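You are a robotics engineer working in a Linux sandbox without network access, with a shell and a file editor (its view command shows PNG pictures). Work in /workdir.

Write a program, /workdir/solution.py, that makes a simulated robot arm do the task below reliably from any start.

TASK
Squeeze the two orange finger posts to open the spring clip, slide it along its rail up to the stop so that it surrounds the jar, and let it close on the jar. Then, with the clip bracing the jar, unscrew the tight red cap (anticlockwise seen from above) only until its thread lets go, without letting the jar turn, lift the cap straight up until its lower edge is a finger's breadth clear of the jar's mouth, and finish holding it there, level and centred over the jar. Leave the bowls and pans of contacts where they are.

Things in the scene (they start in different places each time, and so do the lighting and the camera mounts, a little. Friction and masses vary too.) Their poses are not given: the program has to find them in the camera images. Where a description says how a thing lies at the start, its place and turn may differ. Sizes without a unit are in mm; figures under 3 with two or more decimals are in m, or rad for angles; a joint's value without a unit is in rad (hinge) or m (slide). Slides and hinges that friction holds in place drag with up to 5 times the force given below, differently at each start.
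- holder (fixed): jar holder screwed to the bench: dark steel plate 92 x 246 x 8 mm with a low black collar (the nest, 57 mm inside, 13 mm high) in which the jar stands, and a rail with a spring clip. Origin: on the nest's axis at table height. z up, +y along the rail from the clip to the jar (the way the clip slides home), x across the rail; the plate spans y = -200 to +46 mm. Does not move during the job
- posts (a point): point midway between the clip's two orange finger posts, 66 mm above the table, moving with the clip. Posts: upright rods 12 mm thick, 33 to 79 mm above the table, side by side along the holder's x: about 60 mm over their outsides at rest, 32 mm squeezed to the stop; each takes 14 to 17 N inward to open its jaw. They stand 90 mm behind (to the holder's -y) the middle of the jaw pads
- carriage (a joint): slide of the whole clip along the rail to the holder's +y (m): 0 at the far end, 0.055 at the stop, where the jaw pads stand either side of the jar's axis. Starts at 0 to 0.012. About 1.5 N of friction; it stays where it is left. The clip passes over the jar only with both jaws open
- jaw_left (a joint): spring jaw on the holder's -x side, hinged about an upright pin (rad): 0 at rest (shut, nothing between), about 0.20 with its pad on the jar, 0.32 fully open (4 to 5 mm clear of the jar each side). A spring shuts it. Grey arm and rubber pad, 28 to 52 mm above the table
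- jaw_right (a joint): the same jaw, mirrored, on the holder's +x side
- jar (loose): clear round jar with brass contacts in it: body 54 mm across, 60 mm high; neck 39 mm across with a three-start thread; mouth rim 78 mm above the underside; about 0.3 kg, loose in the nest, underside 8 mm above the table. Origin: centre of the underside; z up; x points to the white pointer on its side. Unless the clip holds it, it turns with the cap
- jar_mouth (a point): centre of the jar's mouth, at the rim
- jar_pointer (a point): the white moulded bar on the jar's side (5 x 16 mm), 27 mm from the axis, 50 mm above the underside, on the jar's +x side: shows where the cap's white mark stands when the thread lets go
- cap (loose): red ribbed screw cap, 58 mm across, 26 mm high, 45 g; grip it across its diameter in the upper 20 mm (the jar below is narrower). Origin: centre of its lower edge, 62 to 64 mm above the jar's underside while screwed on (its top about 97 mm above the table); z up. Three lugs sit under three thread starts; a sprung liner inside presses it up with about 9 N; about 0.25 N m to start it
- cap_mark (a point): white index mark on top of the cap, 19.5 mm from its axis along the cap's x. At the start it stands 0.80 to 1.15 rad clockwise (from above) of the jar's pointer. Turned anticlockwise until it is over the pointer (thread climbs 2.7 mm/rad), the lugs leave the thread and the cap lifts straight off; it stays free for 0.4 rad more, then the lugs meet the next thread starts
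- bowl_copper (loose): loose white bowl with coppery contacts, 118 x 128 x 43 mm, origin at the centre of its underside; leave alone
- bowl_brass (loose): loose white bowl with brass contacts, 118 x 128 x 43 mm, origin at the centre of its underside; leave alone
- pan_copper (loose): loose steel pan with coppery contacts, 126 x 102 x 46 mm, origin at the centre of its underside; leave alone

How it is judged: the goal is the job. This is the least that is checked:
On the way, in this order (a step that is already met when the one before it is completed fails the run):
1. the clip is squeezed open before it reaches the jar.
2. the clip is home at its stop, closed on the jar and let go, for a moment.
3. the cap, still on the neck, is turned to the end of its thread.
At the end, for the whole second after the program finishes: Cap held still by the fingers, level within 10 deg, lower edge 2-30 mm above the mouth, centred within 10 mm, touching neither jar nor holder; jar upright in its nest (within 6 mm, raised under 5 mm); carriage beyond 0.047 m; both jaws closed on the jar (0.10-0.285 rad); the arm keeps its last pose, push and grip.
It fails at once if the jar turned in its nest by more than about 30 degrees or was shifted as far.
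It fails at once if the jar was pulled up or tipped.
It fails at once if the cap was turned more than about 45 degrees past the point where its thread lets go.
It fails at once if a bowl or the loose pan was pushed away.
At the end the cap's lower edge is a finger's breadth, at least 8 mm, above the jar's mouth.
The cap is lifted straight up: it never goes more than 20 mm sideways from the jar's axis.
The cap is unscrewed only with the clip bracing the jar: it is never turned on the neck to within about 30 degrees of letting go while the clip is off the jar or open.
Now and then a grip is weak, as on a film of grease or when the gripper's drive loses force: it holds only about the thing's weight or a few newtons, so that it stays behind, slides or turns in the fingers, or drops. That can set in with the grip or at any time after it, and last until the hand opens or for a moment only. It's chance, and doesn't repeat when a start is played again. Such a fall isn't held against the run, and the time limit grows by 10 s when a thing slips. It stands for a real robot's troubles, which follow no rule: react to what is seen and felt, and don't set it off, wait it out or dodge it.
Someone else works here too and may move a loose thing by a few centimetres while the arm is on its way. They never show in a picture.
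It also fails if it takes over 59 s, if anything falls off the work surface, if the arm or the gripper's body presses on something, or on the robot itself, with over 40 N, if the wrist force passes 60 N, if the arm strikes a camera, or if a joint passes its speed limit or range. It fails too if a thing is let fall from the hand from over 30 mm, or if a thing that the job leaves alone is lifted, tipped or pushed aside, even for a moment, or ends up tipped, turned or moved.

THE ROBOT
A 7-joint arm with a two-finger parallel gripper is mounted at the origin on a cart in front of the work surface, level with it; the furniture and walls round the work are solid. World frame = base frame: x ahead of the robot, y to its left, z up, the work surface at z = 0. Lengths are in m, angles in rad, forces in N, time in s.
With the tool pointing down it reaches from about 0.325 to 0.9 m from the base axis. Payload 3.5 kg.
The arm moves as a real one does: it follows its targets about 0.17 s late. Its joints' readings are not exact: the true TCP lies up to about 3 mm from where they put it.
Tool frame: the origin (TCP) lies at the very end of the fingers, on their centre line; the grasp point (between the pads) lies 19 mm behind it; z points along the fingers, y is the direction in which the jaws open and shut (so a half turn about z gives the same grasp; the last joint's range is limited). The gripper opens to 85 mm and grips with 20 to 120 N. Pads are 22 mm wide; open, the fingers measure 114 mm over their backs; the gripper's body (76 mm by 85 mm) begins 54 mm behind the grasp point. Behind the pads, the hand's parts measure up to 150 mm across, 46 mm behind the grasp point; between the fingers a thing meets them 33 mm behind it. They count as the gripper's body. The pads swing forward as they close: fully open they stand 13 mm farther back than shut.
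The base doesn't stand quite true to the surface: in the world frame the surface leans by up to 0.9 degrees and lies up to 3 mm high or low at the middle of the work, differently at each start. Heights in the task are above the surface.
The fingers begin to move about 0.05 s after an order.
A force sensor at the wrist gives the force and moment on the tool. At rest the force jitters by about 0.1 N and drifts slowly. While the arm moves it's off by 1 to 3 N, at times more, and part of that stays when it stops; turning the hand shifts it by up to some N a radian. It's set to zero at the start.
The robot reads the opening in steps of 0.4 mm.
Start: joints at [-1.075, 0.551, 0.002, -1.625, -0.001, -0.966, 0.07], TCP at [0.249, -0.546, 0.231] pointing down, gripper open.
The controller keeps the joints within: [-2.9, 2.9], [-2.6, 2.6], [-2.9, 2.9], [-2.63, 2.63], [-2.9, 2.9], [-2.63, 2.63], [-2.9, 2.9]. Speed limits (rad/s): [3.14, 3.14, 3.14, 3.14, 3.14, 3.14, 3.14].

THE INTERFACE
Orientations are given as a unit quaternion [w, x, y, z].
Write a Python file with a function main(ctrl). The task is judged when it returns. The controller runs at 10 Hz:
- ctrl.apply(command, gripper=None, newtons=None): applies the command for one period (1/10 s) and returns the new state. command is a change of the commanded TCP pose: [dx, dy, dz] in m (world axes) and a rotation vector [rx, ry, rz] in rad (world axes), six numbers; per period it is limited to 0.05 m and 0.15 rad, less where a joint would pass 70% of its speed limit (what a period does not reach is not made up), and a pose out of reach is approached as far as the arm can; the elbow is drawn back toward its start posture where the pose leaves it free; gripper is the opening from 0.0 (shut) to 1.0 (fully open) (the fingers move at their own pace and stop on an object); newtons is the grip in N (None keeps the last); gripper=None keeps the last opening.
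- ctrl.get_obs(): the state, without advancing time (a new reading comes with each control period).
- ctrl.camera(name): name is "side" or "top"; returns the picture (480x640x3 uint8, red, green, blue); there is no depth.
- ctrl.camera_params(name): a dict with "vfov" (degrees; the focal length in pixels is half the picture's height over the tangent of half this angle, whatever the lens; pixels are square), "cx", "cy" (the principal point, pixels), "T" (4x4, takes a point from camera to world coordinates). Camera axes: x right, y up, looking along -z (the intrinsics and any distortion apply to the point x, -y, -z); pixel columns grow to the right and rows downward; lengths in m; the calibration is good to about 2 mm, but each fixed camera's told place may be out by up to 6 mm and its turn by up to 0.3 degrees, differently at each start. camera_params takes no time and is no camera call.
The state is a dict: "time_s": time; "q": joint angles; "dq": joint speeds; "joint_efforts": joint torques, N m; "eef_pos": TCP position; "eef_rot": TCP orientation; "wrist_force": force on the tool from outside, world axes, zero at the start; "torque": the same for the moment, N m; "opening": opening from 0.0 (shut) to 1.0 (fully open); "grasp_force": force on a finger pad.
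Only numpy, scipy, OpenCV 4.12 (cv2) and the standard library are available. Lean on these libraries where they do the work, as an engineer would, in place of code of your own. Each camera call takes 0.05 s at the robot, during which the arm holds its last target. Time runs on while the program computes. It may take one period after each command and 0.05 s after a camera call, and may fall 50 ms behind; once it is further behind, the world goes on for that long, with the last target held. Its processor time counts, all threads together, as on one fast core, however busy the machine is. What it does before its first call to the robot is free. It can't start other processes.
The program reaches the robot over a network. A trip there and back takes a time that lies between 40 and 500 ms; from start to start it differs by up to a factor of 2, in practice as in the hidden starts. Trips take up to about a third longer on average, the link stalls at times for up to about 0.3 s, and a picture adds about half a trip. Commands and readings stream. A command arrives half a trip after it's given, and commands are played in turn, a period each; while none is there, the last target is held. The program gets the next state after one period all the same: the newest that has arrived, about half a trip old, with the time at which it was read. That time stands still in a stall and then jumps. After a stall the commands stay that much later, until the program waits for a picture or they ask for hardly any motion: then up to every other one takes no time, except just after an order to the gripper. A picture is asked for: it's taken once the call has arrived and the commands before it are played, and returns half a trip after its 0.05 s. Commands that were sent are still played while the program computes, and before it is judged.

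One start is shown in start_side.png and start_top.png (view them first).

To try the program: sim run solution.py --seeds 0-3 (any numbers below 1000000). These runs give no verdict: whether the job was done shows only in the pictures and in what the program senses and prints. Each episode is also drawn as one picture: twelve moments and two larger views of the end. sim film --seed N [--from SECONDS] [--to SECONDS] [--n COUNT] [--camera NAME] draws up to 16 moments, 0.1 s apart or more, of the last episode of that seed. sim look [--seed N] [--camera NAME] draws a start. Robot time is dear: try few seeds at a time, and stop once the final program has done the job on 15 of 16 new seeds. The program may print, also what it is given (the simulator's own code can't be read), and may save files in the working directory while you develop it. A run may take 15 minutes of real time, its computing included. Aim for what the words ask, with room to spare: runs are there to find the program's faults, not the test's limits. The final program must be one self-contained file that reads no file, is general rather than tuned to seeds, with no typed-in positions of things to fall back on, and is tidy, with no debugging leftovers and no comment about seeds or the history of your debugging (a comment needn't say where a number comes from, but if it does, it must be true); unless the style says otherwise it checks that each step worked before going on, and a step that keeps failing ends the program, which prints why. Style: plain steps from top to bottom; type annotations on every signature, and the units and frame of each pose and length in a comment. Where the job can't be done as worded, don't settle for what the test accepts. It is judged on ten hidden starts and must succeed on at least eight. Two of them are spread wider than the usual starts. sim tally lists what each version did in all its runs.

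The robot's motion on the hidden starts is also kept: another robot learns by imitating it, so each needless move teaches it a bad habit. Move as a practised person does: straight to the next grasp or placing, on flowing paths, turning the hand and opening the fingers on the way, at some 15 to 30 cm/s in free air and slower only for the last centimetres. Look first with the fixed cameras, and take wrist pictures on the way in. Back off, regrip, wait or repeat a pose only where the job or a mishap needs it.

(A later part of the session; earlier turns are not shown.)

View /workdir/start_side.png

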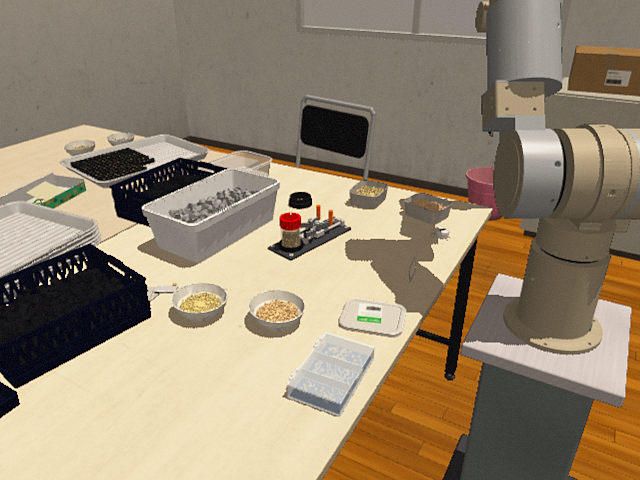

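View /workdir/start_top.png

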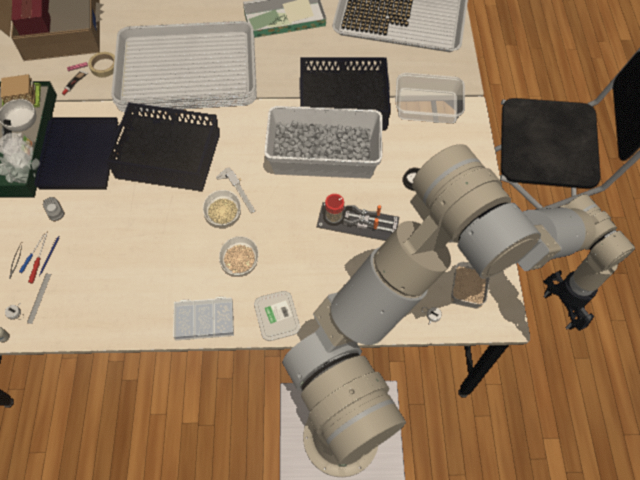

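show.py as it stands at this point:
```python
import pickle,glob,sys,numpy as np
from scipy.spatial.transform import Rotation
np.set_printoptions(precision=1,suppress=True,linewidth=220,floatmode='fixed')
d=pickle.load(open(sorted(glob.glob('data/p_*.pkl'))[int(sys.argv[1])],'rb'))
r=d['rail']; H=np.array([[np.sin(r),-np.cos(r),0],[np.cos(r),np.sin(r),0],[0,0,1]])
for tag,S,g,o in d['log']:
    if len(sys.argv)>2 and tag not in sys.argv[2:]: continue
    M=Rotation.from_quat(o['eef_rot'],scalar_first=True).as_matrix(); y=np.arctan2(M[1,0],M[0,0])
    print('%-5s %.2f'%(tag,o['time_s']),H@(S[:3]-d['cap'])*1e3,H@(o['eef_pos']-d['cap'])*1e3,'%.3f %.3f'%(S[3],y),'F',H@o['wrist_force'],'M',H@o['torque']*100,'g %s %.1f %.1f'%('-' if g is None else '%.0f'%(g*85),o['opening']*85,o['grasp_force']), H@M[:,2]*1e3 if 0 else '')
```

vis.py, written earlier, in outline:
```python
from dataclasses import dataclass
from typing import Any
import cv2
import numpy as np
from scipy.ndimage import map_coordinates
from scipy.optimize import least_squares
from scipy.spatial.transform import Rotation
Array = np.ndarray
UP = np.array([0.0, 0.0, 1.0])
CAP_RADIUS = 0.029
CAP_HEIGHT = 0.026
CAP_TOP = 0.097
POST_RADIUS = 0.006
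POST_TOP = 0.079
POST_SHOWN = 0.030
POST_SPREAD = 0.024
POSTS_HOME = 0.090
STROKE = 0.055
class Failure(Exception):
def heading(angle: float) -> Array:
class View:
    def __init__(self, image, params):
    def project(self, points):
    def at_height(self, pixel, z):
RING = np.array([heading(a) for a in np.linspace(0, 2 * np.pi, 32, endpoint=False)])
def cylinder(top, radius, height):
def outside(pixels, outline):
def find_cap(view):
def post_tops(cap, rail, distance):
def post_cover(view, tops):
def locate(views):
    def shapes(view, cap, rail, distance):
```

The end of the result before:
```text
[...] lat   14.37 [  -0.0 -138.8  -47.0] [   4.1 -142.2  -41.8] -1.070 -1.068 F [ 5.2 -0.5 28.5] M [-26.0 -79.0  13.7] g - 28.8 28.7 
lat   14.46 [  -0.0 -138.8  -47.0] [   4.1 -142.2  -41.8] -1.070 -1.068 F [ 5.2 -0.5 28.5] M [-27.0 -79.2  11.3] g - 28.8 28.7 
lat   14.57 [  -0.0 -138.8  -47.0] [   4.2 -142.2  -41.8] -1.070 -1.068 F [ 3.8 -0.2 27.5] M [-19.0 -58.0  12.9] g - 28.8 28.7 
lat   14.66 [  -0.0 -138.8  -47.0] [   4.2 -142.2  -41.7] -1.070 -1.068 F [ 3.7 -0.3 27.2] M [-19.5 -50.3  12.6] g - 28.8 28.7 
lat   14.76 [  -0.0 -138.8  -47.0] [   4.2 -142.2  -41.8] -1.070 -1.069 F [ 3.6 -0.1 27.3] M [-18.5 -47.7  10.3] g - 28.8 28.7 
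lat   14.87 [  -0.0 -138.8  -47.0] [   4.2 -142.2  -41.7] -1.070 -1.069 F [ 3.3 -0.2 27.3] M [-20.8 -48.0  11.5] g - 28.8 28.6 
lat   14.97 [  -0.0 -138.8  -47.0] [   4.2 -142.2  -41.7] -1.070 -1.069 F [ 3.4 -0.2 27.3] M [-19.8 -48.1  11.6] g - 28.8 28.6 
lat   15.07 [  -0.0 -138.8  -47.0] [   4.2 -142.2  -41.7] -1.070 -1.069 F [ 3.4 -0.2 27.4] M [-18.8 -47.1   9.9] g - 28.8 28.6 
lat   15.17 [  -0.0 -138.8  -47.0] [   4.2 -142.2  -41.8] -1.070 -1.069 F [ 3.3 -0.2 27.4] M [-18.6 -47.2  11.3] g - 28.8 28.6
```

```bash
cd /workdir; python3 show.py -2 | awk 'NR<6 || NR>22' | awk 'NR%2==1' | cut -c1-150 | head -60
cat > pv.py <<'E'
import pickle,glob,cv2,numpy as np
from vis import *
rows=[]
for f in sorted(glob.glob('data/p_*.pkl'))[-2:]:
  d=pickle.load(open(f,'rb'))
  for cam in('side','top'):
    t=[]
    for tag,n,im,p,o in d['pics']:
        if n!=cam or tag=='start': continue
        V=View(im,p); u,v=V.project(o['eef_pos']); U,W=int(u),int(v)
        c=cv2.resize(im[W-70:W+50,U-60:U+60,::-1],None,fx=4,fy=4,interpolation=cv2.INTER_CUBIC)
        cv2.circle(c,(int((u-U+60.5)*4),int((v-W+70.5)*4)),3,(0,255,0),-1); t.append(c)
    rows.append(np.hstack(t))
cv2.imwrite('m.png',np.vstack(rows))
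E
python3 pv.py
```

View /workdir/m.png

View /workdir/pics/film_16_0.png

```text
go    0.56 [-130.6 -713.2  135.0] [-133.6 -712.1  128.5] -1.146 -1.142 F [-0.2 -0.1 -0.1] M [ 0.9  0.3 -0.5] g - 85.0 0.0 
go    0.77 [-124.4 -694.6  132.3] [-132.5 -711.5  129.8] -1.175 -1.148 F [-0.7 -0.9  0.4] M [-1.5 -0.9  1.1] g - 85.0 0.0 
go    0.97 [-112.9 -660.8  127.4] [-127.1 -700.2  132.1] -1.229 -1.169 F [-0.8 -1.5 -0.8] M [-2.6  1.4  0.8] g - 85.0 0.0 
go    2.87 [  33.9 -226.4   64.4] [  26.9 -243.7   66.7] -1.917 -1.885 F [ 2.5 -0.5  0.0] M [ 4.3 -8.3 -0.4] g - 85.0 0.0 
h     3.07 [  33.9 -226.4   64.4] [  31.9 -228.3   64.4] -1.917 -1.910 F [ 2.3  0.6 -0.2] M [ 5.0 -8.6 -0.2] g - 85.0 0.0 
h     3.26 [  33.9 -226.4   64.4] [  33.2 -226.3   64.2] -1.917 -1.916 F [ 2.3 -0.0 -0.3] M [ 0.8 -6.7  1.1] g - 85.0 0.0 
h     3.47 [  33.9 -226.4   64.4] [  33.7 -226.4   64.8] -1.917 -1.918 F [ 2.0 -0.4 -0.3] M [ 0.2 -7.2  0.9] g - 85.0 0.0 
h     3.65 [  33.9 -226.4   64.4] [  33.7 -226.5   64.8] -1.917 -1.918 F [ 2.0 -0.3 -0.2] M [ 1.3 -8.0  0.1] g - 85.0 0.0 
go    4.23 [  30.4 -216.6   59.2] [  33.8 -226.3   64.6] -1.917 -1.918 F [ 2.3 -0.5 -0.1] M [-0.8 -6.2  0.1] g - 85.0 0.0 
go    4.44 [  22.0 -193.3   46.8] [  31.9 -220.6   61.8] -1.917 -1.920 F [ 2.5 -0.9  0.1] M [-1.7 -7.6 -0.4] g - 85.0 0.0 
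go    4.64 [  11.9 -165.4   32.0] [  24.5 -199.7   50.8] -1.917 -1.917 F [ 3.2 -0.0 -0.3] M [-2.9 -6.3 -1.3] g - 85.0 0.0 
go    4.84 [   3.5 -142.1   19.6] [  14.7 -172.6   36.3] -1.917 -1.916 F [ 2.2 -0.7 -0.3] M [ 1.0 -6.6 -0.7] g - 85.0 0.0 
go    5.04 [   0.0 -132.3   14.4] [   5.7 -148.0   23.1] -1.917 -1.915 F [ 2.1 -0.7 -0.9] M [ 2.0 -9.1  1.4] g - 85.0 0.0 
h     5.24 [   0.0 -132.3   14.4] [   0.7 -134.5   15.9] -1.917 -1.917 F [ 2.5 -0.5 -0.1] M [ 1.9 -6.8  0.2] g - 85.0 0.0 
h     5.44 [   0.0 -132.3   14.4] [   0.2 -132.8   14.8] -1.917 -1.918 F [ 2.0 -0.5  0.0] M [-0.9 -8.2  0.3] g - 85.0 0.0 
h     5.64 [   0.0 -132.3   14.4] [  -0.2 -132.2   14.4] -1.917 -1.917 F [ 2.1 -0.4 -0.3] M [-0.4 -7.5  0.8] g - 85.0 0.0 
h     5.84 [   0.0 -132.3   14.4] [  -0.1 -132.2   14.7] -1.917 -1.917 F [ 2.5 -0.4 -0.3] M [ 0.2 -6.6 -0.5] g - 85.0 0.0 
down  6.44 [   0.0 -132.3    8.0] [   0.0 -132.2   14.6] -1.917 -1.917 F [ 2.1 -0.3 -0.3] M [ 0.5 -6.2  0.2] g - 85.0 0.0 
down  6.63 [   0.0 -132.3   -7.2] [   0.5 -132.1   10.9] -1.917 -1.917 F [ 2.0 -0.4  0.1] M [-0.1 -5.6  1.9] g - 85.0 0.0 
down  6.83 [   0.0 -132.3  -25.4] [   0.1 -132.2   -2.7] -1.917 -1.917 F [ 2.6 -0.6  0.4] M [ 0.9 -5.3 -0.9] g - 85.0 0.0 
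down  7.03 [   0.0 -132.3  -40.6] [  -0.2 -132.3  -20.5] -1.917 -1.917 F [ 3.0 -0.9  0.1] M [ 0.7 -9.2 -1.3] g - 85.0 0.0 
down  7.23 [   0.0 -132.3  -47.0] [  -0.3 -132.3  -36.5] -1.917 -1.917 F [ 1.9  0.5 -0.5] M [-0.4 -9.2 -0.3] g - 85.0 0.0 
h     7.43 [   0.0 -132.3  -47.0] [  -0.3 -132.3  -45.2] -1.917 -1.917 F [ 2.0 -0.1 -0.4] M [ 1.0 -7.9 -1.0] g - 85.0 0.0 
h     7.63 [   0.0 -132.3  -47.0] [   0.2 -132.2  -46.1] -1.917 -1.917 F [ 2.4 -0.3 -0.1] M [ 1.4 -7.4  0.7] g - 85.0 0.0 
h     7.83 [   0.0 -132.3  -47.0] [   0.1 -132.2  -46.4] -1.917 -1.917 F [ 2.3 -0.2 -0.1] M [-0.8 -7.5  1.2] g - 85.0 0.0 
close 8.42 [   0.0 -132.3  -47.0] [  -0.1 -132.3  -46.7] -1.917 -1.917 F [ 2.4 -0.1 -0.4] M [ 0.8 -7.6 -0.5] g 74 77.5 0.0 
close 8.62 [   0.0 -132.3  -47.0] [  -0.2 -132.3  -46.9] -1.917 -1.917 F [ 2.4 -0.5 -0.2] M [ 0.2 -8.0 -0.1] g 70 72.1 0.0 
close 8.82 [   0.0 -132.3  -47.0] [  -0.2 -132.3  -46.9] -1.917 -1.917 F [ 2.2 -0.2 -0.5] M [-0.4 -6.8  0.1] g 66 68.1 0.0 
close 9.02 [   0.0 -132.3  -47.0] [  -0.1 -132.3  -46.7] -1.917 -1.917 F [ 2.3 -0.2 -0.1] M [ 1.6 -6.6 -1.2] g 62 64.1 0.0 
close 9.22 [   0.0 -132.3  -47.0] [  -0.7 -132.4  -46.7] -1.917 -1.918 F [ 0.1 -0.5  0.8] M [ 7.4 27.2 -1.5] g 58 60.2 0.6 
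close 9.42 [   0.0 -132.3  -47.0] [  -0.5 -132.9  -46.0] -1.917 -1.915 F [-1.4 -0.6  7.3] M [-7.8 90.8 26.5] g 54 56.2 11.3 
close 9.62 [   0.0 -132.3  -47.0] [  -0.3 -133.3  -45.7] -1.917 -1.915 F [-1.5 -1.3 10.2] M [-15.4 100.0  30.0] g 50 54.4 11.7 
close 9.81 [   0.0 -132.3  -47.0] [  -0.0 -133.9  -45.2] -1.917 -1.915 F [-2.2 -3.7 17.5] M [-56.2  97.2  30.0] g 46 50.4 12.7 
close 10.01 [   0.0 -132.3  -47.0] [   0.4 -134.2  -44.7] -1.917 -1.915 F [-2.5 -4.2 21.3] M [-69.6  97.5  32.1] g 42 46.5 13.5 
close 10.22 [   0.0 -132.3  -47.0] [   1.0 -134.4  -44.2] -1.917 -1.915 F [-2.5 -4.7 25.0] M [-77.9  96.8  33.4] g 38 42.5 14.2 
close 10.41 [   0.0 -132.3  -47.0] [   1.5 -134.6  -43.8] -1.917 -1.916 F [-2.2 -4.5 27.0] M [-72.9  80.1  24.7] g 34 38.2 14.9 
close 10.62 [   0.0 -132.3  -47.0] [   1.5 -134.7  -43.4] -1.917 -1.917 F [-3.3 -4.8 30.4] M [-81.7 112.0  12.3] g 30 34.6 17.6 
h     10.82 [   0.0 -132.3  -47.0] [  -0.2 -134.9  -43.3] -1.917 -1.919 F [-7.4 -4.8 35.7] M [-71.7 179.2  -4.8] g 26 30.6 21.5 
h     11.02 [   0.0 -132.3  -47.0] [  -0.6 -135.0  -43.1] -1.917 -1.920 F [-8.6 -4.1 37.1] M [-63.7 203.8  -8.0] g 26 29.2 28.5 
h     11.20 [   0.0 -132.3  -47.0] [  -0.6 -135.0  -43.1] -1.917 -1.920 F [-8.6 -3.7 37.1] M [-58.1 203.3  -6.2] g 26 29.2 28.5 
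h     11.42 [   0.0 -132.3  -47.0] [  -0.6 -135.0  -43.1] -1.917 -1.920 F [-8.6 -3.9 37.0] M [-58.0 201.8  -7.7] g 26 29.2 28.5 
lat   12.03 [   1.5 -132.3  -47.0] [  -0.6 -135.0  -43.1] -1.917 -1.920 F [-8.7 -3.8 36.8] M [-58.1 201.0  -8.6] g - 29.2 28.5 
lat   12.23 [   1.5 -132.3  -47.0] [  -0.6 -135.0  -43.1] -1.917 -1.920 F [-10.0  -3.1  35.4] M [-48.9 221.0  -7.8] g - 29.2 28.4 
lat   12.43 [   1.5 -132.3  -47.0] [  -0.6 -135.0  -43.1] -1.917 -1.920 F [-10.3  -3.1  35.5] M [-47.6 227.0  -8.9] g - 29.2 28.4 
lat   12.63 [   1.5 -132.3  -47.0] [  -0.6 -135.0  -43.1] -1.917 -1.920 F [-10.5  -3.1  36.2] M [-48.3 228.4  -8.2] g - 29.2 28.4 
lat   12.82 [   0.0 -132.3  -47.0] [  -0.6 -135.0  -43.1] -1.917 -1.920 F [-10.5  -3.1  36.3] M [-48.1 230.9  -8.1] g - 29.2 28.5 
lat   13.03 [   0.0 -132.3  -47.0] [  -0.6 -135.0  -43.2] -1.917 -1.920 F [-9.2 -2.9 37.2] M [-39.7 211.9  -7.5] g - 29.2 28.5 
lat   13.23 [   0.0 -132.3  -47.0] [  -0.6 -135.0  -43.1] -1.917 -1.920 F [-8.4 -2.3 36.5] M [-32.6 198.6  -6.2] g - 29.2 28.5 
lat   13.43 [   0.0 -132.3  -47.0] [  -0.7 -135.0  -43.1] -1.917 -1.920 F [-8.3 -2.6 36.7] M [-37.4 194.7  -6.9] g - 29.2 28.5 
lat   13.63 [   0.0 -132.3  -47.0] [  -0.7 -135.0  -43.1] -1.917 -1.920 F [-8.2 -2.8 36.6] M [-40.9 192.4  -7.8] g - 29.2 28.5 
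lat   13.83 [  -1.5 -132.3  -47.0] [  -0.7 -135.0  -43.1] -1.917 -1.920 F [-8.2 -3.1 36.7] M [-43.5 191.1  -8.7] g - 29.2 28.5 
lat   14.04 [  -1.5 -132.3  -47.0] [  -0.7 -135.0  -43.1] -1.917 -1.920 F [-6.0 -2.1 34.3] M [-29.5 156.0  -5.6] g - 29.2 28.4 
lat   14.23 [  -1.5 -132.3  -47.0] [  -0.7 -135.0  -43.1] -1.917 -1.920 F [-5.7 -2.2 34.4] M [-28.0 153.8  -6.5] g - 29.2 28.4 
lat   14.43 [  -1.5 -132.3  -47.0] [  -0.7 -135.0  -43.1] -1.917 -1.920 F [-5.6 -2.4 34.2] M [-32.5 151.4  -5.0] g - 29.2 28.4 
lat   14.63 [   0.0 -132.3  -47.0] [  -0.7 -135.0  -43.1] -1.917 -1.920 F [-5.5 -2.7 34.2] M [-37.3 149.3  -6.6] g - 29.2 28.4 
lat   14.83 [   0.0 -132.3  -47.0] [  -0.7 -135.0  -43.1] -1.917 -1.920 F [-6.7 -3.5 33.7] M [-53.5 165.6  -6.2] g - 29.2 28.4 
lat   15.02 [   0.0 -132.3  -47.0] [  -0.7 -134.9  -43.0] -1.917 -1.920 F [-7.2 -3.8 32.6] M [-57.5 172.8  -8.7] g - 29.2 28.3 
lat   15.21 [   0.0 -132.3  -47.0] [  -0.7 -134.9  -43.0] -1.917 -1.920 F [-7.2 -3.7 32.7] M [-58.8 172.5  -7.5] g - 29.2 28.3 
lat   15.43 [   0.0 -132.3  -47.0] [  -0.7 -134.9  -43.0] -1.917 -1.920 F [-7.3 -3.7 32.9] M [-57.6 176.3  -7.6] g - 29.2 28.3
```

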